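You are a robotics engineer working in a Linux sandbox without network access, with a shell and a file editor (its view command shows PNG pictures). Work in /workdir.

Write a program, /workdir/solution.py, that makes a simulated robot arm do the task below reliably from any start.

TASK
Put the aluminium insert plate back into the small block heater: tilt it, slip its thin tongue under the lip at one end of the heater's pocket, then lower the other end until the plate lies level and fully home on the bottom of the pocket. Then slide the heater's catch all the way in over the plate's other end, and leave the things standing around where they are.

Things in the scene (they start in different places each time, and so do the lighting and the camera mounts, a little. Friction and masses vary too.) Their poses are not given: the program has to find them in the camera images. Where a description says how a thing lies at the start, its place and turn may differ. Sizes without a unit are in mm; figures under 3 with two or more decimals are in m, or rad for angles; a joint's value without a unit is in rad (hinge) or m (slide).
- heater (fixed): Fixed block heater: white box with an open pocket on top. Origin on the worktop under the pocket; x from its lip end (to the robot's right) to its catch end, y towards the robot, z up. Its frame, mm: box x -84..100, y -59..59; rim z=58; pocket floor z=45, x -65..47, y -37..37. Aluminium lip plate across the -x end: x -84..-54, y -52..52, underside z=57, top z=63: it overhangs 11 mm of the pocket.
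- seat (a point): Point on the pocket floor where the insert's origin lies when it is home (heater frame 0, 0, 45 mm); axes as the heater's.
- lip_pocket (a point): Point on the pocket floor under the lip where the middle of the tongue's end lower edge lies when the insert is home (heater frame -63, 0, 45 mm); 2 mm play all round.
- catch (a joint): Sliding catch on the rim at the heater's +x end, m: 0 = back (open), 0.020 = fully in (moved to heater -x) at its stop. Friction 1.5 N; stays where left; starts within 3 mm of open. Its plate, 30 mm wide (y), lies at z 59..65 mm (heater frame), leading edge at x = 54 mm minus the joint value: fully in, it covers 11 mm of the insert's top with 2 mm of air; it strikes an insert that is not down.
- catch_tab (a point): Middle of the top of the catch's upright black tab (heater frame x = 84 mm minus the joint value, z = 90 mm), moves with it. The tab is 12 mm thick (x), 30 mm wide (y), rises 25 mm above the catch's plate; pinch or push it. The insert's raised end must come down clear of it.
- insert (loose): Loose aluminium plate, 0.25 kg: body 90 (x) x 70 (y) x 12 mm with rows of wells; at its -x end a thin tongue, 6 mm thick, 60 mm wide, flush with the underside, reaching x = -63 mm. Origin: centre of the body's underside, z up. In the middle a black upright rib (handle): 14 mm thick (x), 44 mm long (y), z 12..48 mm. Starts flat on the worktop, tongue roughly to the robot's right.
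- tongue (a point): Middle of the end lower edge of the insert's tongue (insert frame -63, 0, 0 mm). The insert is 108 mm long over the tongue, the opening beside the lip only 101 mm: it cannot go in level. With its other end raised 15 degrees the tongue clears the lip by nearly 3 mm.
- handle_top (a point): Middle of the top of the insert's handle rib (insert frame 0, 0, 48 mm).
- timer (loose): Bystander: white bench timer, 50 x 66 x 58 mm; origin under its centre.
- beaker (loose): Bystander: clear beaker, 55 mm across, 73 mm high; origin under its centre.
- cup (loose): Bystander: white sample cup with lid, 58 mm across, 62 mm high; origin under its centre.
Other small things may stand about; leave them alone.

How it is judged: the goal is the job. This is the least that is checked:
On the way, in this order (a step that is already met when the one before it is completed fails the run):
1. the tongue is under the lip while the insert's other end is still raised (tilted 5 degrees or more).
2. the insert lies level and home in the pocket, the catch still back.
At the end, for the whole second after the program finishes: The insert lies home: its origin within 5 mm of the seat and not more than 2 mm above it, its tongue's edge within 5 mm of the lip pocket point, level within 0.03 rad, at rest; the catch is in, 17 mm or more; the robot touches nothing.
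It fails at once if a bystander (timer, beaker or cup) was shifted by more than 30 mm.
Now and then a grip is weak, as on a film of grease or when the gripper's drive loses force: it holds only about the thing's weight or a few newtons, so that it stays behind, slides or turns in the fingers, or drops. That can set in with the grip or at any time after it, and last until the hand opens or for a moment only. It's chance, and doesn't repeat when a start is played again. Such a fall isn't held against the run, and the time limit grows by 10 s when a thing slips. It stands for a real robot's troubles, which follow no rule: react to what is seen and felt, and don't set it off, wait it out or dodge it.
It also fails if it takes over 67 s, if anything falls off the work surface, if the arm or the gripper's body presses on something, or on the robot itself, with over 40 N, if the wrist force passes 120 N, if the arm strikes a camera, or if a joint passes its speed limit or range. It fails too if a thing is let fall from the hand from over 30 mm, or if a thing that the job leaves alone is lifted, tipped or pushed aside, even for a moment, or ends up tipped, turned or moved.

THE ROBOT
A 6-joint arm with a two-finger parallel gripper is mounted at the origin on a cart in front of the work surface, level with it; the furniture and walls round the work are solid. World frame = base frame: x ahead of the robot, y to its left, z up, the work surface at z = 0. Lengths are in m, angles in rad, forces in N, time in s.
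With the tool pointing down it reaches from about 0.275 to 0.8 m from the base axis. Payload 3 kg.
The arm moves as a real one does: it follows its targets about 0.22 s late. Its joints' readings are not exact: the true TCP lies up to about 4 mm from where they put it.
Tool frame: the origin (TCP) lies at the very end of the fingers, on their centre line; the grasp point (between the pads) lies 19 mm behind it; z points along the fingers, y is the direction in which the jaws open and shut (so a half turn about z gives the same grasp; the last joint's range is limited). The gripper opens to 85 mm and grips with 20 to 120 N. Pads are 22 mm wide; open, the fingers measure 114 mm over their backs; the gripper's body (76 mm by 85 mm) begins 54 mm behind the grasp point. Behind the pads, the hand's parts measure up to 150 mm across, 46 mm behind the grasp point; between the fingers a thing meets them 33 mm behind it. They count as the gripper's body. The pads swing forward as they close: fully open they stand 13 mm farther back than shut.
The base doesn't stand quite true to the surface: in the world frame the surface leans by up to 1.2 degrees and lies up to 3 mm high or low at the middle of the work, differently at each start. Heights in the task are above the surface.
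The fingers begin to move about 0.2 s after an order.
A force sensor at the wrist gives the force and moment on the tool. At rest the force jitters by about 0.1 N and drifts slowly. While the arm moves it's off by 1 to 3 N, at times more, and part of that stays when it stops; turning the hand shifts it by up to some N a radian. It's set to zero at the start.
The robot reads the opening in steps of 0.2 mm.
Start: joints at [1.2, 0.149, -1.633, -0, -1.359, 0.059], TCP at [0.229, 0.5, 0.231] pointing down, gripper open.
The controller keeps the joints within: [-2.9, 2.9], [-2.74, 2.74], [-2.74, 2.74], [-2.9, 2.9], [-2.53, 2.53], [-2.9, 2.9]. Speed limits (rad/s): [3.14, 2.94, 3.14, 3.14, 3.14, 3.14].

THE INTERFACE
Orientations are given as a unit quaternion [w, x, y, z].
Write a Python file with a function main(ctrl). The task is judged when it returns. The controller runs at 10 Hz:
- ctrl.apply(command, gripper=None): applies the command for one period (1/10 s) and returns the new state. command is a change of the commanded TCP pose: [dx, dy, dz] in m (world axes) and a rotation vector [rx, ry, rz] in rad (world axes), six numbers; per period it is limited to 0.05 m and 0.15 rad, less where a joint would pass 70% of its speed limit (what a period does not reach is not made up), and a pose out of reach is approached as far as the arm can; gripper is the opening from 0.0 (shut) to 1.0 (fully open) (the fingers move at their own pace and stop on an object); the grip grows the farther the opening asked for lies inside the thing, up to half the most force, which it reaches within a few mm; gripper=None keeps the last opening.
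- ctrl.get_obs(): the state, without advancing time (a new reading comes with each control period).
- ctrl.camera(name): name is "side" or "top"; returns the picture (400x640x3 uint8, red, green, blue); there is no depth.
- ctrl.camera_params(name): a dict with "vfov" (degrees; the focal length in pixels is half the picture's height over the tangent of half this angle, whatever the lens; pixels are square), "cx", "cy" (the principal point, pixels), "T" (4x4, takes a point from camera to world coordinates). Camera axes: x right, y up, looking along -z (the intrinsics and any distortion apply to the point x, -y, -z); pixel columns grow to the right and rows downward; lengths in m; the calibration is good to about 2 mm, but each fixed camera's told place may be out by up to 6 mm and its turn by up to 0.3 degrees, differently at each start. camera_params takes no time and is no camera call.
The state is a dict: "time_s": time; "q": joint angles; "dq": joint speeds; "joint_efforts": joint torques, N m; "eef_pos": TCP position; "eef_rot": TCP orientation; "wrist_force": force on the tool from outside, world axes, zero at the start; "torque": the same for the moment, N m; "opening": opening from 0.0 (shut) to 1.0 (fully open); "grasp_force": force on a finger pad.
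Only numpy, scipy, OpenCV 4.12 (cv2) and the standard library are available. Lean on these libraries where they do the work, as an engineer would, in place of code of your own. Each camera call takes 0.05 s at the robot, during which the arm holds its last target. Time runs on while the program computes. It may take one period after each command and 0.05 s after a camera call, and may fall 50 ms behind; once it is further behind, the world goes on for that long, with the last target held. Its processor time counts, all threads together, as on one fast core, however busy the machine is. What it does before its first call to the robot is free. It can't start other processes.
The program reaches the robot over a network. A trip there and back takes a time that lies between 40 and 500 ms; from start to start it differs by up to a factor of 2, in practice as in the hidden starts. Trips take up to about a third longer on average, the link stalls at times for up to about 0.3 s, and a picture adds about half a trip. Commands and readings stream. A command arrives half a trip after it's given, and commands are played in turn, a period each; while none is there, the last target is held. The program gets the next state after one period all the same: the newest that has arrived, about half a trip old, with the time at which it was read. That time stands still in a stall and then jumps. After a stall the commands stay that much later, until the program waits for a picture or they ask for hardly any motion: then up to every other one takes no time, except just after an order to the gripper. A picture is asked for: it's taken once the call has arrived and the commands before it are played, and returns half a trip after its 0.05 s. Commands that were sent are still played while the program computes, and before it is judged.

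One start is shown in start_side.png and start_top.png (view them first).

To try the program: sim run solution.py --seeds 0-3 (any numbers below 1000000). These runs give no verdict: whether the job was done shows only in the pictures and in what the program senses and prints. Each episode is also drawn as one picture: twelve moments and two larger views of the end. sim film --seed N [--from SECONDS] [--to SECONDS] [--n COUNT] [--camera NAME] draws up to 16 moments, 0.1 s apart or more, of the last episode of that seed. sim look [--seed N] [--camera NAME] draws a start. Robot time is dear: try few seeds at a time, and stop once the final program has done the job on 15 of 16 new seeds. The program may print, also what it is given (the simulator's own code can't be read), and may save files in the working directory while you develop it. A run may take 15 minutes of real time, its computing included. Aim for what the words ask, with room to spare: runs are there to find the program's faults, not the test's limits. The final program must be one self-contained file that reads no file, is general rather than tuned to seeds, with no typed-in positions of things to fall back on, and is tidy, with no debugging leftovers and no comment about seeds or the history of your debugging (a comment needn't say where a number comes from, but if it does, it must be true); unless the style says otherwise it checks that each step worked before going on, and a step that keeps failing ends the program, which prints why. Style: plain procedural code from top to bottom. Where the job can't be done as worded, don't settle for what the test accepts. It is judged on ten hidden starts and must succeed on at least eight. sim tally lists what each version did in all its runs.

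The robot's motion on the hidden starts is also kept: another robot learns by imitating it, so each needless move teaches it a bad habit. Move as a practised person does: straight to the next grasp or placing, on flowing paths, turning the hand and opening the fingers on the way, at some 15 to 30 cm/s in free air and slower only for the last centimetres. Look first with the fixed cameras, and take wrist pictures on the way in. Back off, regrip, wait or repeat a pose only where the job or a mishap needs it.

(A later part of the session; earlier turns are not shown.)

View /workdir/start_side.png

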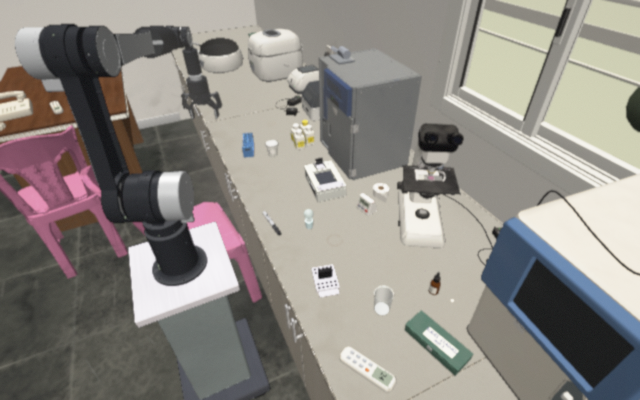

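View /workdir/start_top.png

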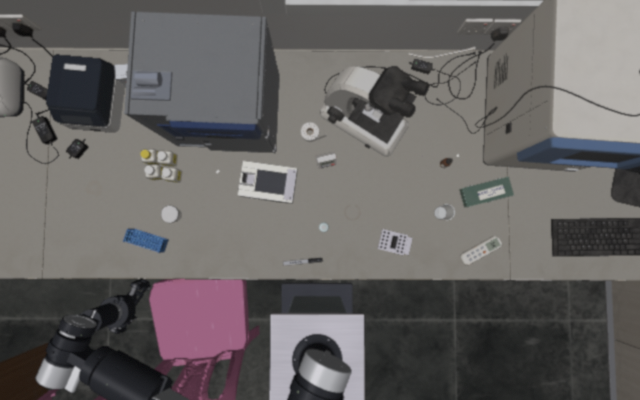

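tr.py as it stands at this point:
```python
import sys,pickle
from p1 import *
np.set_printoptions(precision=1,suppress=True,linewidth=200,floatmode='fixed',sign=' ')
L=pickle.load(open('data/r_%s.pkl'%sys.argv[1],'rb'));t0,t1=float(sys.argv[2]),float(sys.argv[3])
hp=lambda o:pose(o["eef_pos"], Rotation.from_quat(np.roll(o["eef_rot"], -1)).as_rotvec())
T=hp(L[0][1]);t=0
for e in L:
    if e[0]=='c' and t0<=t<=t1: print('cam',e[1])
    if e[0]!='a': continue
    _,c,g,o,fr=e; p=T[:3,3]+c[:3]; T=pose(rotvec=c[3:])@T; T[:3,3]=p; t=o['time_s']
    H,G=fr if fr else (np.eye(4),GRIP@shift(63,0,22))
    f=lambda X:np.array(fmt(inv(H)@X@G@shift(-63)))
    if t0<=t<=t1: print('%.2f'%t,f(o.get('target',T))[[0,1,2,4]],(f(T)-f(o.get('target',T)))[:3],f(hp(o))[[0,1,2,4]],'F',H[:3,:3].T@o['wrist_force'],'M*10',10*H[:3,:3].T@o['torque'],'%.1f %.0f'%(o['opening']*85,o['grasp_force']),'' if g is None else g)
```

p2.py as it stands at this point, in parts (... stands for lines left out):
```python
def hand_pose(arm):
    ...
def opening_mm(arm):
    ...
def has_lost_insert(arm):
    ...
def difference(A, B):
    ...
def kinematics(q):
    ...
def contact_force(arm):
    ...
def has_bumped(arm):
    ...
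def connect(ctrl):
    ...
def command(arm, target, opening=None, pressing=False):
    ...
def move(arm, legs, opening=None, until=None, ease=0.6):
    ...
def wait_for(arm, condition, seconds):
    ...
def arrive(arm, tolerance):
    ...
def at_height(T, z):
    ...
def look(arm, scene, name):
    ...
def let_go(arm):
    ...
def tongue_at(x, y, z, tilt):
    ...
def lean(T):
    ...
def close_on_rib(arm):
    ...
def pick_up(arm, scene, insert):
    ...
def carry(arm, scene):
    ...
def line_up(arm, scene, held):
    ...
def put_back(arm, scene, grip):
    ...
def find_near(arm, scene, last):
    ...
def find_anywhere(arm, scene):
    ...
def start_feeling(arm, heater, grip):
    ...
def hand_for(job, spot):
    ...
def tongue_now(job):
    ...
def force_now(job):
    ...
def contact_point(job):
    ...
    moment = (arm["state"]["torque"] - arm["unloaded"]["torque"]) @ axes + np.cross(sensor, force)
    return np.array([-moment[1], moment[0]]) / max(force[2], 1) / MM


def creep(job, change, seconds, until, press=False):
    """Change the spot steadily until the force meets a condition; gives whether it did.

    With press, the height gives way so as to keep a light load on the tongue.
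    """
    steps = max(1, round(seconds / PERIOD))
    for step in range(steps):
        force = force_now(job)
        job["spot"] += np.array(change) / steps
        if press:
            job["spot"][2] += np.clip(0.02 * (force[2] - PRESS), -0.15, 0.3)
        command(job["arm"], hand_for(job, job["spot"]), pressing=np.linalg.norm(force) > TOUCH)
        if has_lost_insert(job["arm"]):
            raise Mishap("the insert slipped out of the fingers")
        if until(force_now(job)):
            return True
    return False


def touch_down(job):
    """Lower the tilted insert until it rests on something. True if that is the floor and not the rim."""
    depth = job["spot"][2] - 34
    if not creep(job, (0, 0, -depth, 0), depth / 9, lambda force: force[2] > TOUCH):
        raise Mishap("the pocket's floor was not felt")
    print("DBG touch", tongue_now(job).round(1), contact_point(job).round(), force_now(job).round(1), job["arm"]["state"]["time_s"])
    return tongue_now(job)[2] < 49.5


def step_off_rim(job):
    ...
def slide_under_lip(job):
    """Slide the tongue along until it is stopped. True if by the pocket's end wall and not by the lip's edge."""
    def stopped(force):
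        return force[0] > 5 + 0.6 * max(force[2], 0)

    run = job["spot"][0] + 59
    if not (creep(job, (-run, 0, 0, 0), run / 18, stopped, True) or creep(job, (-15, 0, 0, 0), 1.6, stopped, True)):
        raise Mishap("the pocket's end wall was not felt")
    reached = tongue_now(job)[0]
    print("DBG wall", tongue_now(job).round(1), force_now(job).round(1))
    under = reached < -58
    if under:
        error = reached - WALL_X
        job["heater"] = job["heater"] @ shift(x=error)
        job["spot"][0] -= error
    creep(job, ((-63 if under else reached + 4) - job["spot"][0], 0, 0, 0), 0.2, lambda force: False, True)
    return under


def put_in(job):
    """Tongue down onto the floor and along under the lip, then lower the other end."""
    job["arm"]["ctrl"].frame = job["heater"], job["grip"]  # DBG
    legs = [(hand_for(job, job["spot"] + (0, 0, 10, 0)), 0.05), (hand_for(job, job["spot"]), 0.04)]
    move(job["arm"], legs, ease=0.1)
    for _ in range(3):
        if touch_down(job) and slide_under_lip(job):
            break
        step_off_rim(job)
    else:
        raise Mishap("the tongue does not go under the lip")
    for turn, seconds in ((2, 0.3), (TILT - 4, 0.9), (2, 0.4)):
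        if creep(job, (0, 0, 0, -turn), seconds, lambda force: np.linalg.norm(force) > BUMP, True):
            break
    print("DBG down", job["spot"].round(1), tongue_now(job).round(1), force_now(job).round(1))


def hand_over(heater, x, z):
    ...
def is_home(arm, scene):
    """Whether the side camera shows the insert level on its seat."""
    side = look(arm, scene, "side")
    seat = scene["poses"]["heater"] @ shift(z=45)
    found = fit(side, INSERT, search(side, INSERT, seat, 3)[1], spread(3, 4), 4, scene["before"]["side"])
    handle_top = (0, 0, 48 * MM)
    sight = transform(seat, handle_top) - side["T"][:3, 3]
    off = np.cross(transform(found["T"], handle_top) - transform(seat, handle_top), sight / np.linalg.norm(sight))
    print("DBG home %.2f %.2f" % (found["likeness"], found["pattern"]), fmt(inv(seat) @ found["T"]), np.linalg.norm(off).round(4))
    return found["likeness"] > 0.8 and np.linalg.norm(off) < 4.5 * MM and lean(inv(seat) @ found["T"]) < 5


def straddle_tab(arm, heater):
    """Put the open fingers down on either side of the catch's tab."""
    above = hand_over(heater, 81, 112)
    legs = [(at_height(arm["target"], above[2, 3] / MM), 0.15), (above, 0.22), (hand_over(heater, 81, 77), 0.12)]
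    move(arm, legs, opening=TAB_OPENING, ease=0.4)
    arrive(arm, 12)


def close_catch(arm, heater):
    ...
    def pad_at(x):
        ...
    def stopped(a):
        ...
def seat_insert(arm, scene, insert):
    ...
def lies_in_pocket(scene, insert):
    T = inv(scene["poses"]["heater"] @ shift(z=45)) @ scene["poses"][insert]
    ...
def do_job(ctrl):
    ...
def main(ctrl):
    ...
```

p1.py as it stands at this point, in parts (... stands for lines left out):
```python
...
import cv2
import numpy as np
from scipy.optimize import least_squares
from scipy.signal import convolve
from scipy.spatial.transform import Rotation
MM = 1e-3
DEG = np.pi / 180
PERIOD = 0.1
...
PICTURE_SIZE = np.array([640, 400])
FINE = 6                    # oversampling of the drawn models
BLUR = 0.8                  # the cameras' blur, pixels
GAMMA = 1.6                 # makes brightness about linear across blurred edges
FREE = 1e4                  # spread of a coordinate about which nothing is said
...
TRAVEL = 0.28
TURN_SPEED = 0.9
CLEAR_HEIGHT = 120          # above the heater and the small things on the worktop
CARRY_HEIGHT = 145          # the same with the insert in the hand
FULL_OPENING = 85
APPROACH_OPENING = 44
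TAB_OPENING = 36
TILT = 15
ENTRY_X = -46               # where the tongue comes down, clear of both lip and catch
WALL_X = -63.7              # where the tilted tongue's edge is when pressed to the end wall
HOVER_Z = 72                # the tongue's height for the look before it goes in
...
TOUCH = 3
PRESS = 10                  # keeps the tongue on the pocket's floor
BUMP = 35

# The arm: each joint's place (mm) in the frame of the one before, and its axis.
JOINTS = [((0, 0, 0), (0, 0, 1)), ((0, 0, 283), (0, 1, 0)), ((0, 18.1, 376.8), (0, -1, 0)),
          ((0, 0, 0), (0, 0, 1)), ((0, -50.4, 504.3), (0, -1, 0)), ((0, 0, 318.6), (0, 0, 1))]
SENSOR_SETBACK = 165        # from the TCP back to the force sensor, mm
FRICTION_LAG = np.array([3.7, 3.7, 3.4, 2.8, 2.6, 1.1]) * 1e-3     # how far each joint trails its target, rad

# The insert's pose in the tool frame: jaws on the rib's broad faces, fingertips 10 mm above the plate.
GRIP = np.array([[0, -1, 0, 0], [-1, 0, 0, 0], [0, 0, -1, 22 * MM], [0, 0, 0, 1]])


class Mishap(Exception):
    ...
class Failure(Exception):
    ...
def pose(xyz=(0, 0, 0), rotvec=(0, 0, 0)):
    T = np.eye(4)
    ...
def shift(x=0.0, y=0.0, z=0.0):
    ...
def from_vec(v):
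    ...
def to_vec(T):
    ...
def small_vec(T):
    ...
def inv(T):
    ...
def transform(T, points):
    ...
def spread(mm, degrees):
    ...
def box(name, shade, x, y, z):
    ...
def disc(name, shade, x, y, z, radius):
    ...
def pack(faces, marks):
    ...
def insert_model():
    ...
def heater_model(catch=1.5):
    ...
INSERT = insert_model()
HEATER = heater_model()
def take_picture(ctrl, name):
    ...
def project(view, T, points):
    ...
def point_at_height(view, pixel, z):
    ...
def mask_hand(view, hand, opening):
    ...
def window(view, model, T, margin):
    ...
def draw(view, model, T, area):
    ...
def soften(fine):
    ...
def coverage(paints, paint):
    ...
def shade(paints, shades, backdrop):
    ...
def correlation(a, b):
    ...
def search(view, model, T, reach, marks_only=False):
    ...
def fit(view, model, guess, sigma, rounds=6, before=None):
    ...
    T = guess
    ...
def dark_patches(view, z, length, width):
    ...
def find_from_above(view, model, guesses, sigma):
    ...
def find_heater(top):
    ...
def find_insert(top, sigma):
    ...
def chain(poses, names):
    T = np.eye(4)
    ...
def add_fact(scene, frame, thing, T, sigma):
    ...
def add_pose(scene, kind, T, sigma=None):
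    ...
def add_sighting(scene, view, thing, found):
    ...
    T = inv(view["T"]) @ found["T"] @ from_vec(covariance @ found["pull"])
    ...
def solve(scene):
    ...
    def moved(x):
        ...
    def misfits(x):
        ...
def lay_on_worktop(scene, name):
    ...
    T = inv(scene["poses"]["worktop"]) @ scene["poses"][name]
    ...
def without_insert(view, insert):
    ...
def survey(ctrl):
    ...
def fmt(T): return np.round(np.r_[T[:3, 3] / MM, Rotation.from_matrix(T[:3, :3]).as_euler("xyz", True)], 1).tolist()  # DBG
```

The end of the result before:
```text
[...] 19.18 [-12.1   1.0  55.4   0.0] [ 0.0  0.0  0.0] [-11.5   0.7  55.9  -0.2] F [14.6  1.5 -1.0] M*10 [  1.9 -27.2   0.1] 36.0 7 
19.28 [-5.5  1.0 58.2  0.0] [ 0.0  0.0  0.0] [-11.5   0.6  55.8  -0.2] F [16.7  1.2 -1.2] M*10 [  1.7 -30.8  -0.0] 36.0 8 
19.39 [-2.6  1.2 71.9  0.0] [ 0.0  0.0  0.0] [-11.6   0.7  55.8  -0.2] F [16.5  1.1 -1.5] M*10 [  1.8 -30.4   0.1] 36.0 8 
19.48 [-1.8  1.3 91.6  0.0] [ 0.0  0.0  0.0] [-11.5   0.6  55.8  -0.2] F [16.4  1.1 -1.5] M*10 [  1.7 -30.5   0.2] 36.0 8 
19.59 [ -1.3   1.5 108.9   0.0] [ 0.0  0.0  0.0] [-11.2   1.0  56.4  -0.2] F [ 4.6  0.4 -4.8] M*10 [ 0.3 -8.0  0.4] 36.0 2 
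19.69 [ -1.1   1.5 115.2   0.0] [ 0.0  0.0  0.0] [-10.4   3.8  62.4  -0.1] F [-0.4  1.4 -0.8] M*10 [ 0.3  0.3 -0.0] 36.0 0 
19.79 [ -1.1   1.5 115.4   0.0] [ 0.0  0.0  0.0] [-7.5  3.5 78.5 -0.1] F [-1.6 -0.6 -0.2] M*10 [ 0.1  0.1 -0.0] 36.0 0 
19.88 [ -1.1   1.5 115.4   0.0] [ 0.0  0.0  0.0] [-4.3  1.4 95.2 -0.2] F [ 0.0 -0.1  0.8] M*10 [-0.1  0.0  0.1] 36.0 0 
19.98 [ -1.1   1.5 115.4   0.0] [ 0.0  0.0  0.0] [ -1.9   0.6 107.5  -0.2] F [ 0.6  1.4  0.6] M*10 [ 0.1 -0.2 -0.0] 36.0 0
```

```bash
cd /workdir; python3 tr.py 18153 9.8 13.2
```

View /workdir/pics/film_13_0.png

```text
9.81 [-46.0  -0.0  42.3 -15.0] [ 0.0  0.0  0.0] [-45.8  -0.0  46.1 -15.0] F [-0.8 -0.7 -2.7] M*10 [-0.5  3.4 -0.2] 12.9 60 
9.90 [-46.0  -0.0  41.3 -15.0] [ 0.0  0.0  0.0] [-45.8  -0.1  45.3 -15.0] F [-0.5 -0.5 -2.7] M*10 [-0.4  3.4 -0.2] 12.9 60 
10.01 [-46.0  -0.0  40.4 -15.0] [ 0.0  0.0  0.0] [-45.8  -0.1  44.3 -15.0] F [-0.6 -0.4 -3.0] M*10 [-0.1  3.4 -0.1] 12.9 60 
10.10 [-46.0  -0.0  39.5 -15.0] [ 0.0  0.0  0.0] [-45.8  -0.1  43.6 -15.0] F [ 0.2 -0.8  0.6] M*10 [ 0.2  1.9 -0.3] 12.9 60 
10.21 [-47.9  -0.0  39.4 -15.0] [-1.5 -2.2  3.0] [-45.6  -0.2  43.2 -15.0] F [  2.3   0.8  10.6] M*10 [ 3.7 -1.9 -0.2] 12.9 62 
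10.31 [-49.7  -0.0  39.4 -15.0] [-2.5 -2.0  3.1] [-45.5  -0.4  42.9 -15.1] F [  3.3   1.8  18.3] M*10 [ 6.2 -4.5 -0.2] 12.9 63 
10.41 [-51.6  -0.0  39.7 -15.0] [-2.4 -2.0  3.0] [-45.3  -0.4  42.6 -15.1] F [  6.1   2.2  26.4] M*10 [ 6.4 -9.6 -0.3] 12.9 64 
10.50 [-53.4  -0.0  40.0 -15.0] [-2.5 -2.0  3.0] [-45.6  -0.5  42.4 -15.1] F [  8.4   0.0  32.2] M*10 [  2.7 -14.0  -0.5] 12.9 66 
10.62 [-55.3  -0.0  40.3 -15.0] [-2.5 -2.0  3.0] [-47.3  -0.8  42.4 -15.1] F [  7.1   0.7  29.5] M*10 [  4.6 -12.0  -0.3] 12.9 65 
10.72 [-57.1  -0.0  40.6 -15.0] [-2.5 -2.0  3.0] [-49.1  -1.4  42.5 -15.1] F [  6.7   0.5  28.3] M*10 [  4.3 -11.1  -0.5] 12.9 65 
10.82 [-59.0  -0.0  40.9 -15.0] [-2.5 -2.0  3.0] [-51.0  -1.8  42.6 -15.1] F [  5.8   0.4  25.6] M*10 [  3.9 -10.1  -0.5] 12.9 64 
10.92 [-59.9  -0.0  41.2 -15.0] [-2.5 -1.9  3.0] [-52.9  -2.2  42.7 -15.1] F [ 5.8 -0.4 23.6] M*10 [ 3.8 -9.0 -0.6] 12.9 64 
11.02 [-60.9  -0.0  41.5 -15.0] [-2.5 -1.9  3.0] [-54.8  -2.3  42.7 -15.1] F [ 5.2 -1.2 21.5] M*10 [ 2.1 -8.1 -0.6] 12.9 63 
11.12 [-61.8  -0.0  41.8 -15.0] [-2.5 -1.9  3.0] [-56.4  -2.2  42.8 -15.1] F [ 4.1 -0.8 18.9] M*10 [ 1.6 -6.7 -0.3] 12.9 63 
11.22 [-62.7  -0.0  42.0 -15.0] [-2.6 -1.9  3.1] [-57.7  -2.0  42.9 -15.1] F [ 4.3 -0.7 16.7] M*10 [ 1.2 -6.0 -0.5] 12.9 63 
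11.30 [-63.7  -0.0  42.2 -15.0] [-2.5 -1.9  3.0] [-58.6  -1.9  43.0 -15.1] F [ 3.5 -1.0 15.9] M*10 [ 0.9 -5.1 -0.4] 12.9 63 
11.41 [-64.6  -0.0  42.4 -15.0] [-2.5 -1.9  3.0] [-59.6  -1.7  43.0 -15.2] F [ 3.2 -1.5 13.7] M*10 [ 0.7 -4.7 -0.4] 12.9 62 
11.52 [-65.6  -0.0  42.5 -15.0] [-2.5 -1.9  3.1] [-60.1  -1.5  43.2 -15.2] F [ 9.9 -2.4 13.6] M*10 [ -1.8 -18.5   0.5] 12.9 62 
11.61 [-66.5  -0.0  42.6 -15.0] [-2.5 -1.9  3.1] [-60.3  -1.4  43.3 -15.2] F [14.4 -3.1 13.7] M*10 [ -3.7 -28.3   0.9] 12.9 62 
11.72 [-67.4  -0.0  42.8 -15.0] [-2.6 -1.9  3.0] [-60.5  -1.4  43.5 -15.3] F [19.7 -4.4 13.8] M*10 [ -6.1 -40.0   0.7] 12.9 62 
11.81 [-63.6  -0.0  42.9 -15.0] [ 2.5 -2.2  3.5] [-60.7  -1.3  43.6 -15.3] F [24.4 -5.2 14.1] M*10 [ -7.7 -50.0   0.6] 12.9 62 
11.91 [-59.8  -0.0  43.0 -15.0] [ 2.6 -2.2  3.6] [-60.9  -1.2  43.8 -15.3] F [29.4 -6.3 14.7] M*10 [ -9.5 -60.9   0.1] 12.9 62 
12.00 [-59.8  -0.0  43.2 -14.3] [ 0.8 -1.9  3.6] [-61.0  -1.2  43.8 -15.3] F [30.0 -6.6 13.8] M*10 [-10.1 -61.9  -0.1] 12.9 62 
12.11 [-59.8  -0.0  43.2 -14.3] [ 0.8 -1.9  3.6] [-60.8  -1.3  43.8 -15.4] F [23.9 -5.7 10.6] M*10 [ -8.4 -49.0   0.2] 12.9 62 0.4235294117647059
12.21 [-59.8  -0.0  43.2 -14.3] [ 0.5 -1.1  2.2] [-60.1  -1.1  43.5 -15.3] F [ 2.9 -2.7  3.8] M*10 [-3.6 -4.2  1.0] 12.9 61 
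12.29 [-59.8  -0.0  43.2 -14.3] [ 0.3 -0.7  1.3] [-60.0  -1.1  43.3 -15.0] F [ 2.6 -2.2  6.1] M*10 [-2.6 -2.5  0.9] 12.9 62 
12.41 [-59.8  -0.0  43.2 -14.3] [ 0.2 -0.4  0.8] [-60.2  -0.6  43.4 -14.7] F [-0.4 -0.2 -0.3] M*10 [-0.1  2.1 -0.0] 16.4 0 
12.51 [-59.8  -0.0  43.2 -14.3] [ 0.1 -0.2  0.5] [-60.0   0.5  43.2 -14.5] F [-0.1 -0.5 -0.3] M*10 [-0.2  1.9 -0.3] 31.2 0 
12.62 [-59.8   0.0  43.6 -14.3] [ 0.0 -0.1  0.3] [-60.0   0.2  43.8 -14.4] F [-0.3 -0.7  0.3] M*10 [-0.3  1.8 -0.1] 36.0 0 0.4235294117647059
12.72 [-59.8   0.0  47.6 -14.3] [ 0.1 -0.0  0.2] [-59.8  -0.3  44.1 -14.3] F [-0.5 -0.7 -0.1] M*10 [-0.2  1.8 -0.2] 36.0 0 
12.79 [-59.4   0.2  58.4 -14.3] [ 0.1 -0.1  0.1] [-59.6  -0.3  44.1 -14.3] F [-0.2 -0.7 -0.0] M*10 [-0.4  1.9 -0.2] 36.0 0 
12.91 [-54.6   0.4  70.2 -13.4] [ 0.0 -0.1  0.1] [-59.6  -0.5  44.4 -14.3] F [-0.5 -0.8 -0.3] M*10 [-0.2  1.8 -0.2] 36.0 0 
13.01 [-41.1   0.6  77.2 -11.0] [ 0.1  0.0  0.1] [-59.8  -0.9  46.2 -14.2] F [-1.1 -1.5 -0.3] M*10 [-0.6  1.9 -0.1] 36.0 0 
13.12 [-21.8   1.0  81.1  -7.5] [ 0.0  0.0  0.0] [-58.4   2.3  52.0 -14.2] F [-0.4  0.2 -0.1] M*10 [-0.2  2.2 -0.0] 36.0 0
```

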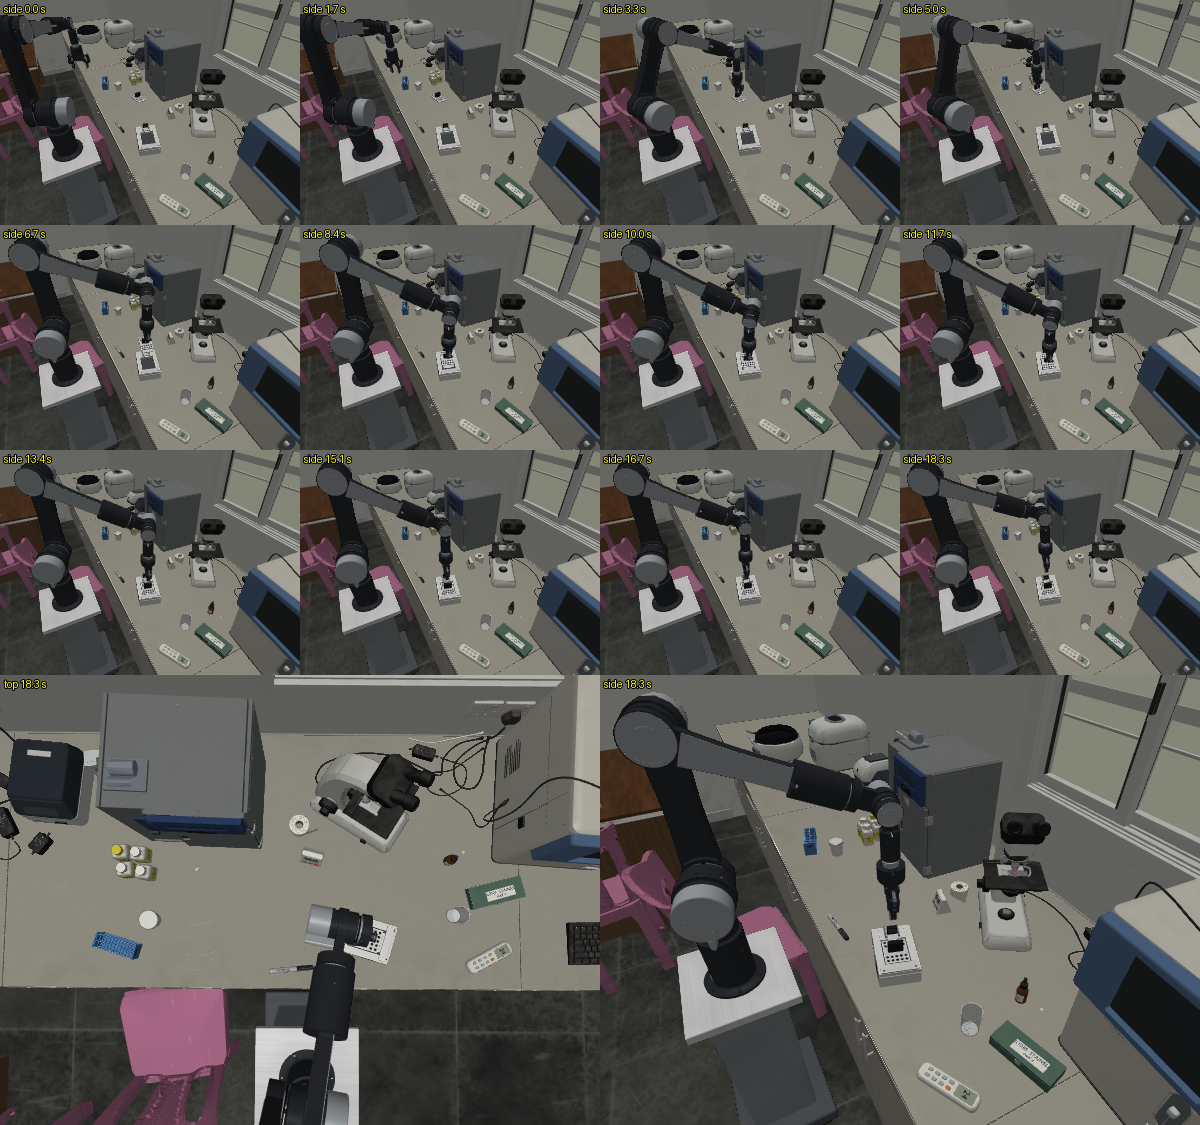

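```bash
cd /workdir; python3 - <<'E'
s=open('p2.py').read()
s=s.replace("lambda force: np.linalg.norm(force) > BUMP, True","lambda force: np.hypot(*force[1:]) > BUMP, True")
s=s.replace("force[0] > 5 + 0.6 * max(force[2], 0)","force[0] > 3.5 + 0.5 * max(force[2], 0)")
s=s.replace('''    return tongue_now(job)[2] < 49.5''','''    job["spot"][2] = max(job["spot"][2], tongue_now(job)[2] - 2.5)
    return tongue_now(job)[2] < 49.5''')
s=s.replace('''- job["spot"][0], 0, 0, 0), 0.2, lambda force: False, True)''','''- job["spot"][0], 0, -1, 0), 0.2, lambda force: False, True)''')
open('p2.py','w').write(s)
E
cat p1.py p2.py wrap.py > dev.py; sim run dev.py --seeds 2-9 | grep -v drawn | sed 's/peaks.*: {/{/'
```

```text
seed 2: ran (21.32 s, 0.4 s of it while the program computed)
  {'wrist_N': 29.14, 'joint_speed': 0.3}
  printed:
    LOG 67378
    DBG survey chi 10.5 heater [392.6, -290.3, -4.7, 0.3, -1.0, 76.0] 0.99 insert [513.2, 273.7, 5.2, 0.7, -0.8, 53.7] 0.97
    DBG line_up 1 0.99 0.90 [0.9, -0.3, 1.2, -1.7, -0.1, -0.0] chi 2.3 grip [0.0, -0.5, -1.2, -0.1, -0.0, 0.0]
    DBG touch [-45.8  -0.2  46.3] [-41.  15.] [ 2.1 -0.1  9. ] 11.075
    DBG wall [-62.5   0.1  46.4] [13.1 -1.8 14.7]
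    DBG down [-63.    0.   46.4   0. ] [-64.1   0.5  46.4] [ 2.8 -1.2  8.5]
    DBG home 0.98 0.97 [5.7, -1.2, -6.3, -0.8, -1.0, 0.1] 0.0004
    DBG catch True 69.9 18.7167
    The insert is home and the catch is in.
seed 3: ran (20.19 s, 0.36 s of it while the program computed)
  {'wrist_N': 20.49, 'joint_speed': 0.23}
  printed:
    LOG 54495
    DBG survey chi 8.9 heater [517.5, 151.2, -0.7, -0.5, 0.3, 92.8] 0.99 insert [462.8, -168.2, 0.1, -0.6, -0.1, 57.1] 0.97
    DBG line_up 1 0.98 0.87 [-1.9, -0.6, -6.5, 1.3, 0.3, -0.2] chi 5.1 grip [-0.1, 2.7, -1.7, 0.4, 0.0, -0.0]
    DBG touch [-45.6  -0.3  46. ] [-40.  -6.] [0.9 1.2 7.4] 10.3083
    DBG wall [-63.6  -1.6  46. ] [11.2  0.  12.9]
    DBG down [-63.   0.  44.   0.] [-62.1  -2.1  45.8] [ 1.5  3.  12.3]
    DBG home 0.97 0.85 [0.2, -2.4, 0.4, -4.5, -0.5, -1.7] 0.0013
    DBG catch True 70.6 17.9
    The insert is home and the catch is in.
seed 4: ran (19.42 s, 0.36 s of it while the program computed)
  {'wrist_N': 22.77, 'joint_speed': 0.23}
  printed:
    LOG 90230
    DBG survey chi 11.6 heater [478.2, -187.6, -1.2, 0.5, -0.1, 75.6] 0.99 insert [513.8, 289.1, 0.5, 0.5, -0.1, 76.7] 0.97
    DBG line_up 1 0.99 0.97 [-2.5, 0.5, -2.8, -0.1, -0.2, -0.3] chi 2.2 grip [-0.0, 0.6, -1.2, 0.1, -0.0, -0.1]
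    DBG touch [-45.6  -0.2  47.7] [-46.   2.] [1.1 1.1 8.6] 9.5917
    DBG wall [-63.8  -1.4  47.9] [12.7 -1.1 13.6]
    DBG down [-63.    0.   47.1   0. ] [-62.1  -1.1  47.6] [-1.4  0.4 11. ]
    DBG home 0.98 0.96 [3.5, -0.4, -0.0, -1.0, -1.7, -0.1] 0.0016
    DBG catch True 69.0 17.1333
    The insert is home and the catch is in.
seed 5: ran (19.77 s, 0.35 s of it while the program computed)
  {'wrist_N': 26.2, 'joint_speed': 0.25}
  printed:
    LOG 27645
    DBG survey chi 8.9 heater [514.7, 59.3, 0.6, 0.0, -0.5, 82.5] 0.99 insert [628.7, -66.3, -0.5, 0.3, -0.5, 54.4] 0.98
    DBG line_up 1 0.99 0.92 [0.1, -0.0, -1.3, 1.0, 0.2, -0.5] chi 3.6 grip [-0.0, 0.6, -0.9, 0.2, 0.0, -0.1]
    DBG touch [-45.8  -0.1  45.3] [-56.  17.] [0.8 0.  4.2] 10.0167
    DBG wall [-61.8  -1.6  45.2] [13.1 -0.4 12.8]
    DBG down [-63.    0.   43.6   0. ] [-63.   -1.3  44.5] [ 0.9 -0.2 18.7]
    DBG home 0.98 0.92 [3.1, -1.8, -1.2, -1.6, -2.5, -0.8] 0.0004
    DBG catch True 69.7 17.425
    The insert is home and the catch is in.
seed 6: ran (25.92 s, 0.56 s of it while the program computed)
  {'wrist_N': 26.14, 'joint_speed': 0.28}
  printed:
    LOG 12516
    DBG survey chi 13.0 heater [491.3, -119.8, -0.3, 0.5, -0.4, 85.8] 0.99 insert [537.5, 235.7, 1.9, 0.6, -0.3, 75.4] 0.97
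    DBG line_up 1 0.99 0.95 [2.2, -0.5, -4.4, -0.2, 0.2, -0.2] chi 0.9 grip [0.0, 0.6, -1.0, 0.1, 0.0, -0.1]
    DBG touch [-45.7  -0.2  46.2] [-42.  10.] [1.2 0.7 7.7] 9.7667
    DBG wall [-63.1  -0.9  46.4] [10.1 -1.4 12.6]
    DBG down [-63.    0.   45.7   0. ] [-63.8  -0.7  46.2] [-1.6 -1.2  9. ]
    DBG home 0.98 0.94 [3.3, -2.2, -1.1, -3.9, -3.6, -0.8] 0.0015
    At 15.8 s the insert does not lie home.
    DBG near 0.13 0.10 [-0.1, 7.9, -0.6, 0.0, 0.0, -3.8]
    DBG anywhere 0.97 0.99 [-0.3, -0.5, 46.9, -2.4, -1.4, -0.3] 31.540818452086594
    DBG catch True 69.6 23.5667
    The insert is home and the catch is in.
seed 7: ran (20.46 s, 0.37 s of it while the program computed)
  {'wrist_N': 24.26, 'joint_speed': 0.31}
  printed:
    LOG 00377
    DBG survey chi 24.4 heater [487.2, 245.2, 2.4, 0.1, -0.8, 80.8] 0.98 insert [503.7, -40.8, -1.5, -0.5, -0.6, 123.5] 0.98
    DBG line_up 1 0.99 0.88 [2.2, -0.2, -0.6, -0.0, 0.1, -0.2] chi 1.7 grip [0.0, 1.8, -0.5, 0.1, 0.0, -0.0]
    DBG touch [-45.7  -0.2  46.1] [-59.   6.] [0.6 0.8 6.1] 10.0
    DBG wall [-62.9  -1.2  46.3] [12.2 -2.   7.3]
    DBG down [-63.    0.   45.2   0. ] [-62.2  -0.8  45.6] [-2.2 -0.6 13.6]
    DBG home 0.98 0.88 [3.2, -1.0, -1.8, -1.3, 1.4, -0.7] 0.0011
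    DBG catch True 69.2 18.1083
    The insert is home and the catch is in.
seed 8: ran (20.19 s, 0.38 s of it while the program computed)
  {'wrist_N': 30.43, 'joint_speed': 0.28}
  printed:
    LOG 93771
    DBG survey chi 7.7 heater [515.0, -201.3, -0.5, 0.2, -0.2, 99.9] 0.99 insert [512.8, 205.9, 0.4, 0.2, -0.1, 84.8] 0.97
    DBG line_up 1 0.98 0.96 [-3.8, 1.1, -5.0, 0.5, -0.3, -0.1] chi 4.3 grip [-0.0, 2.2, -1.5, 0.2, -0.0, 0.0]
    DBG touch [-45.8  -0.3  45. ] [-44.  19.] [ 0.9 -0.1  5.9] 9.7833
    DBG wall [-62.8  -2.2  44.9] [11.5 -1.1 15.4]
    DBG down [-63.    0.   44.4   0. ] [-62.7  -1.3  44.7] [-0.8 -1.2  8.2]
    DBG home 0.97 0.95 [3.3, -2.4, -1.7, -1.1, -2.0, 0.5] 0.0004
    DBG catch True 69.3 17.775
    The insert is home and the catch is in.
seed 9: ran (21.29 s, 0.36 s of it while the program computed)
  {'wrist_N': 23.81, 'joint_speed': 0.23}
  printed:
    LOG 89339
    DBG survey chi 19.0 heater [427.5, 221.7, -0.5, 0.8, 0.2, 99.6] 0.98 insert [587.0, -207.2, -0.1, 0.7, -0.3, 134.1] 0.98
    DBG line_up 1 0.98 0.84 [1.2, -2.1, 1.9, 0.9, 0.4, -0.1] chi 5.4 grip [0.0, 1.4, 0.4, 0.3, 0.0, -0.0]
    DBG touch [-45.6  -0.3  47.1] [-44.   8.] [1.8 1.1 8.6] 11.15
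    DBG wall [-65.3  -1.3  47.2] [11.9  0.3 11.3]
    DBG down [-63.    0.   44.7   0. ] [-62.   -2.2  47. ] [-2.5  7.  11. ]
    DBG home 0.97 0.81 [1.5, -2.6, 0.3, -2.7, -1.1, -0.3] 0.0006
    DBG catch True 69.7 18.95
    The insert is home and the catch is in.
8 run
```

```bash
cd /workdir; cat > cal.py <<'E'
from p1 import *
import pickle
hp=lambda o:pose(o["eef_pos"], Rotation.from_quat(np.roll(o["eef_rot"], -1)).as_rotvec())
for tag in '67378 54495 90230 27645 12516 00377 93771 89339'.split():
    L=pickle.load(open('data/r_%s.pkl'%tag,'rb'));R=[]
    for e in L:
        if e[0]=='o': u=e[1]
        if e[0]=='a' and e[4]:
            o=e[3];H,G=e[4];I=hp(o)@G;F=(o['wrist_force']-u['wrist_force']);M=(o['torque']-u['torque'])@I[:3,:3]
            if F[2]>7 and fmt(inv(H)@I)[4]<-14.9: R.append([*(F@I[:3,:3]),*M,*(F@H[:3,:3]),(inv(H)@I@shift(-63))[0,3]])
    R=np.array(R);S=R[R[:,9]>-.059]
    print(tag,'rz',np.median((R[:,4]-.063*R[:,2])/R[:,0]).round(3),np.linalg.lstsq(np.c_[R[:,0],-R[:,2]],R[:,4])[0].round(3),'mu',np.median(S[:,6]/S[:,8]).round(2),np.max(S[:,6]-.5*S[:,8]).round(2))
E
python3 cal.py
```

```text
67378 rz -0.218 [-0.214 -0.06 ] mu 0.26 -2.39
54495 rz -0.217 [-0.215 -0.062] mu 0.21 -2.76
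90230 rz -0.21 [-0.207 -0.06 ] mu 0.18 -3.18
27645 rz -0.211 [-0.213 -0.065] mu 0.19 -3.06
12516 rz -0.216 [-0.211 -0.06 ] mu 0.2 -2.68
00377 rz -0.21 [-0.208 -0.061] mu 0.17 -3.37
93771 rz -0.214 [-0.213 -0.063] mu 0.21 -3.36
89339 rz -0.218 [-0.212 -0.059] mu 0.23 -2.37
```

```bash
cd /workdir; sed -i 's/SENSOR_SETBACK = 165/SENSOR_SETBACK = 190/' p1.py; python3 - <<'E'
s=open('p2.py').read()
a=s.index("    handle_top = (0");b=s.index("def straddle_tab")
s=s[:a]+'''    rib_ends = np.array([(0, 0, 12), (0, 0, 48)]) * MM
    sight = seat[:3, 3] - side["T"][:3, 3]
    across = np.cross(transform(found["T"], rib_ends) - transform(seat, rib_ends), sight / np.linalg.norm(sight))
    off = np.linalg.norm(across, axis=1).max() / MM
    print("DBG home %.2f %.2f" % (found["likeness"], found["pattern"]), fmt(inv(seat) @ found["T"]), off.round(1))
    return found["likeness"] > 0.8 and off < 4.2 and lean(inv(seat) @ found["T"]) < 9


'''+s[b:]
open('p2.py','w').write(s)
E
cat > inj.py <<'E'

_lu=line_up
def line_up(arm,scene,held):
    H,G=_lu(arm,scene,held)
    return H@shift(y=4.5 if H[1,3]>0 else -4.5),G
E
cat p1.py p2.py inj.py wrap.py > dev.py; sim run dev.py --seeds 11-12 | grep -v drawn | sed 's/peaks.*: {/{/'
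```

```text
seed 11: ran (21.44 s, 0.4 s of it while the program computed)
  {'wrist_N': 22.29, 'joint_speed': 0.22}
  printed:
    LOG 04503
    DBG survey chi 7.8 heater [565.5, -263.3, 2.3, -0.5, 0.1, 74.0] 0.99 insert [402.2, 319.7, -1.2, -0.4, 0.3, 98.5] 0.98
    DBG line_up 1 0.98 0.97 [1.0, -2.9, -7.2, -0.8, 0.1, -0.3] chi 1.8 grip [-0.0, -0.6, -1.0, 0.0, -0.0, -0.1]
    DBG touch [-46.   -1.   53.7] [-39. -53.] [0.1 0.7 4.8] 9.05
    DBG rim [-45.8  -1.   53. ] [-43. -33.] [ 0.7  2.9 12.1]
    DBG off [-45.2   2.5  52. ] True [ 0.3 -1.1 -0.3]
    DBG touch [-47.5   4.8  45.9] [-66.  -6.] [-0.6  0.9  3.7] 11.45
    DBG wall [-63.2   1.9  45.9] [ 9.9 10.6 11.2]
    DBG down [-63.    4.   42.9   0. ] [-62.4   2.1  45.6] [-0.3 11.3 12.1]
    DBG home 0.98 0.93 [4.7, -4.7, -3.2, -3.1, -3.3, -0.6] 2.9
    DBG catch True 70.4 19.0167
    The insert is home and the catch is in.
seed 12: ran (22.35 s, 0.34 s of it while the program computed)
  {'wrist_N': 22.83, 'joint_speed': 0.2}
  printed:
    LOG 30047
    DBG survey chi 16.5 heater [561.6, 203.7, -1.7, -0.6, 0.4, 79.1] 0.99 insert [574.0, -153.9, 1.7, -0.7, 0.2, 57.6] 0.98
    DBG line_up 1 0.98 0.88 [4.5, -2.4, -1.7, 1.6, -0.0, -0.2] chi 3.7 grip [0.0, -0.6, -0.3, 0.2, 0.0, -0.0]
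    DBG touch [-45.5  -0.7  53.8] [-37.  40.] [ 0.5 -0.7  4.2] 10.025
    DBG rim [-45.2  -0.9  52.8] [-44.  38.] [-0.7 -1.1 13.8]
    DBG off [-44.   -2.8  52.5] True [-0.5 -1.3 -0.1]
    DBG touch [-46.3  -5.1  45.4] [-58.   5.] [0.2 1.5 9.6] 12.4417
    DBG wall [-62.9  -6.1  45.6] [ 9.2 -1.1  9.1]
    DBG down [-63.   -4.3  44.5   0. ] [-63.3  -5.7  45.2] [-1.8 -1.3 13.2]
    DBG home 0.98 0.90 [3.7, -1.2, -1.8, -1.1, 0.0, -0.5] 0.8
    DBG catch True 69.2 20.025
    The insert is home and the catch is in.
2 run
```

```bash
cd /workdir; python3 - <<'E'
s=open('p2.py').read()
s=s.replace('''-0.15, 0.3)
''','''-0.15, 0.3)
            if change[1] == 0:
                job["spot"][1] += np.clip(0.03 * force[1], -0.3, 0.3)
''').replace("With press, the height gives way so as to keep a light load on the tongue.","With press, the spot gives way so as to keep a light load on the tongue and none on the side walls.")
open('p2.py','w').write(s)
E
cat > inj.py <<'E'

_cmd=command; _S={'n':None,'held':False}
def command(arm,target,opening=None,pressing=False):
    if arm['state']['grasp_force']>30: _S['held']=True
    if _S['held'] and _S['n'] is None:
        z=target[2,3]; tilt=lean(target@GRIP)
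        if {0:z>.025,1:tilt>5,2:tilt>13,3:tilt>14 and z<.1}[MODE]: _S['n']=0
    if _S['n'] is not None:
        _S['n']+=1
        if _S['n']==1: opening=18
        if _S['n']==(8 if MODE in(0,) else 4): opening=0
    _cmd(arm,target,opening,pressing)
E
for m in 0 1 2 3; do (cat p1.py p2.py; echo "MODE=$m"; cat inj.py wrap.py) > dev.py; sim run dev.py --seeds $((13+m)) | sed 's/peaks.*: {/{/'; done
```

```text
seed 13: ran (26.14 s, 0.36 s of it while the program computed)
  {'wrist_N': 28.2, 'joint_speed': 0.19}
  printed:
    LOG 27981
    DBG survey chi 8.8 heater [404.7, 268.0, 1.3, 0.1, -0.6, 81.7] 0.99 insert [566.5, -34.7, -2.1, 0.4, -0.5, 58.5] 0.98
    At 6.2 s the insert slipped out of the fingers.
    DBG near 0.98 0.88 [4.2, 0.6, -2.1, -0.2, -0.6, -1.0]
    DBG line_up 1 0.99 0.88 [0.7, -0.7, 2.1, 0.5, 0.2, -0.1] chi 1.6 grip [0.0, -0.5, -0.5, 0.1, 0.0, -0.0]
    DBG touch [-45.6  -0.3  45.7] [-75.  22.] [0.6 0.7 6.9] 15.4083
    DBG wall [-62.4  -1.   46. ] [8.8 0.3 7.1]
    DBG down [-63.    0.7  45.1   0. ] [-63.3  -0.7  45.3] [-2.1 -1.8 14.1]
    DBG home 0.98 0.84 [1.0, -0.3, -0.0, -0.5, 1.2, -0.2] 1.1
    DBG catch True 69.3 23.4
    The insert is home and the catch is in.
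seed 13 drawn, picture: /workdir/pics/film_24_13.png
1 run
seed 14: ran (30.82 s, 0.7 s of it while the program computed)
  {'wrist_N': 22.39, 'joint_speed': 0.24}
  printed:
    LOG 81296
    DBG survey chi 10.7 heater [576.7, 306.6, -3.4, -0.3, 0.6, 102.6] 0.98 insert [626.2, -292.6, 2.4, -0.5, 0.4, 76.3] 0.98
    At 8.1 s the insert slipped out of the fingers.
    DBG near 0.18 -0.06 [-15.1, 17.7, -15.4, -0.0, -0.0, 0.7]
    DBG anywhere 0.98 0.98 [-323.2, 41.0, 1.3, -1.7, -1.1, -18.9] 14.782634734580007
    DBG line_up 1 0.98 0.77 [1.5, -0.3, 1.0, 0.3, 0.1, -0.0] chi 1.4 grip [0.0, 0.3, -0.5, 0.1, 0.0, 0.0]
    DBG touch [-45.7  -0.5  46. ] [-66.   2.] [-0.6  1.8 10.5] 20.6167
    DBG wall [-63.3  -1.4  46.3] [11.3 -0.9 10.5]
    DBG down [-63.    0.3  43.4   0. ] [-61.4  -2.6  46. ] [ 2.5  1.  14.5]
    DBG home 0.98 0.54 [3.2, -2.2, -1.7, -1.2, -0.5, -0.9] 0.6
    DBG catch True 69.3 28.3667
    The insert is home and the catch is in.
seed 14 drawn, picture: /workdir/pics/film_25_14.png
1 run
seed 15: ran (29.77 s, 0.65 s of it while the program computed)
  {'wrist_N': 28.36, 'joint_speed': 0.26}
  printed:
    LOG 79028
    DBG survey chi 6.7 heater [593.2, -210.3, -4.1, 0.2, -1.1, 74.4] 0.99 insert [478.9, 171.1, 2.8, 0.2, -1.1, 73.7] 0.98
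    At 7.0 s the insert slipped out of the fingers.
    DBG near 0.11 -0.07 [5.5, -4.5, 9.4, -0.1, 0.0, 1.9]
    DBG anywhere 0.97 0.98 [49.0, 129.2, 1.3, 0.3, 0.2, 20.4] 11.092592684889977
    DBG line_up 1 0.99 0.94 [-0.2, -1.2, -5.0, -1.9, 0.0, -0.6] chi 6.6 grip [-0.0, -0.2, -1.4, -0.2, -0.0, -0.1]
    DBG touch [-45.4  -0.3  49.9] [-58.  -4.] [1.1 0.4 4.7] 18.5833
    DBG rim [-45.1  -0.7  49.2] [-60.   2.] [ 3.   2.2 13.5]
    DBG off [-45.   -1.6  48.7] False [ 1.3 18.  21. ]
    DBG touch [-44.8  -1.8  48.7] [-55. -23.] [ 0.1 21.3 20.8] 20.2917
    DBG wall [-67.6   1.1  52.6] [12.3 -0.1 -2.4]
    DBG down [-63.    1.1  48.5   0. ] [-62.    0.1  50. ] [ 8.8  0.8 10.3]
    DBG home 0.99 0.94 [1.5, -2.3, -1.0, -2.9, -2.8, -0.9] 1.4
    DBG catch True 72.6 27.3917
    The insert is home and the catch is in.
seed 15 drawn, picture: /workdir/pics/film_26_15.png
1 run
seed 16: ran (35.08 s, 0.72 s of it while the program computed)
  {'wrist_N': 30.46, 'joint_speed': 0.26}
  printed:
    LOG 69617
    DBG survey chi 13.3 heater [536.5, 29.6, -0.8, -0.2, 0.6, 84.9] 0.99 insert [575.6, -226.7, 2.0, 0.2, 0.6, 117.2] 0.98
    DBG line_up 1 0.99 0.93 [-0.8, -4.2, -2.8, 1.8, 0.2, -0.2] chi 5.6 grip [0.0, -1.3, -0.9, 0.3, 0.0, -0.1]
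    DBG touch [-46.   -0.7  63.3] [ 5. 32.] [-0.6 -0.6  3.1] 9.5667
    DBG rim [-45.8  -0.2  57.5] [ 1. 53.] [-0.1 -0.7  2.7]
    DBG off [-45.5   0.4  58.4] True [-0.  -0.   0.2]
    DBG touch [-45.6  -1.9  58.3] [-57.  -2.] [2.1 8.3 5.5] 12.0833
    DBG rim [-45.6  -1.8  57.4] [-38. -11.] [ 3.8 12.8 17.7]
    DBG off [-45.5  -2.1  58.1] True [-2.3  7.5  1.8]
    DBG touch [-46.4   0.7  58.1] [-65.  19.] [ 0.8 -0.4  3.6] 13.475
    DBG rim [-46.4   0.2  57.3] [-40.  12.] [ 1.   0.6 10.5]
    DBG off [-46.9  -2.1  58.3] True [-0.8  7.3  0.7]
    At 14.3 s the tongue does not go under the lip.
    DBG near 0.28 -0.02 [-5.0, 19.2, -16.1, -0.0, -0.0, -1.6]
    DBG anywhere 0.97 0.98 [14.7, -1.9, 58.0, -0.3, -10.2, -0.3] 22.781032441891217
    DBG line_up 1 0.98 0.90 [0.6, -0.9, -2.1, 2.4, 0.2, -0.1] chi 3.8 grip [-0.0, -0.2, -0.6, 0.8, 0.0, -0.0]
    DBG touch [-45.8  -0.4  45.8] [-58.  15.] [ 1.1  1.2 10. ] 25.0417
    DBG wall [-63.1  -1.   45.7] [10.1 -1.2 12.8]
    DBG down [-63.    0.3  43.9   0. ] [-61.8  -0.4  45.6] [ 0.1  1.8 11.5]
    DBG home 0.97 0.91 [4.3, -0.6, -1.0, -1.5, -2.1, -0.3] 1.9
    DBG catch True 68.8 32.7167
    The insert is home and the catch is in.
seed 16 drawn, picture: /workdir/pics/film_27_16.png
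1 run
```

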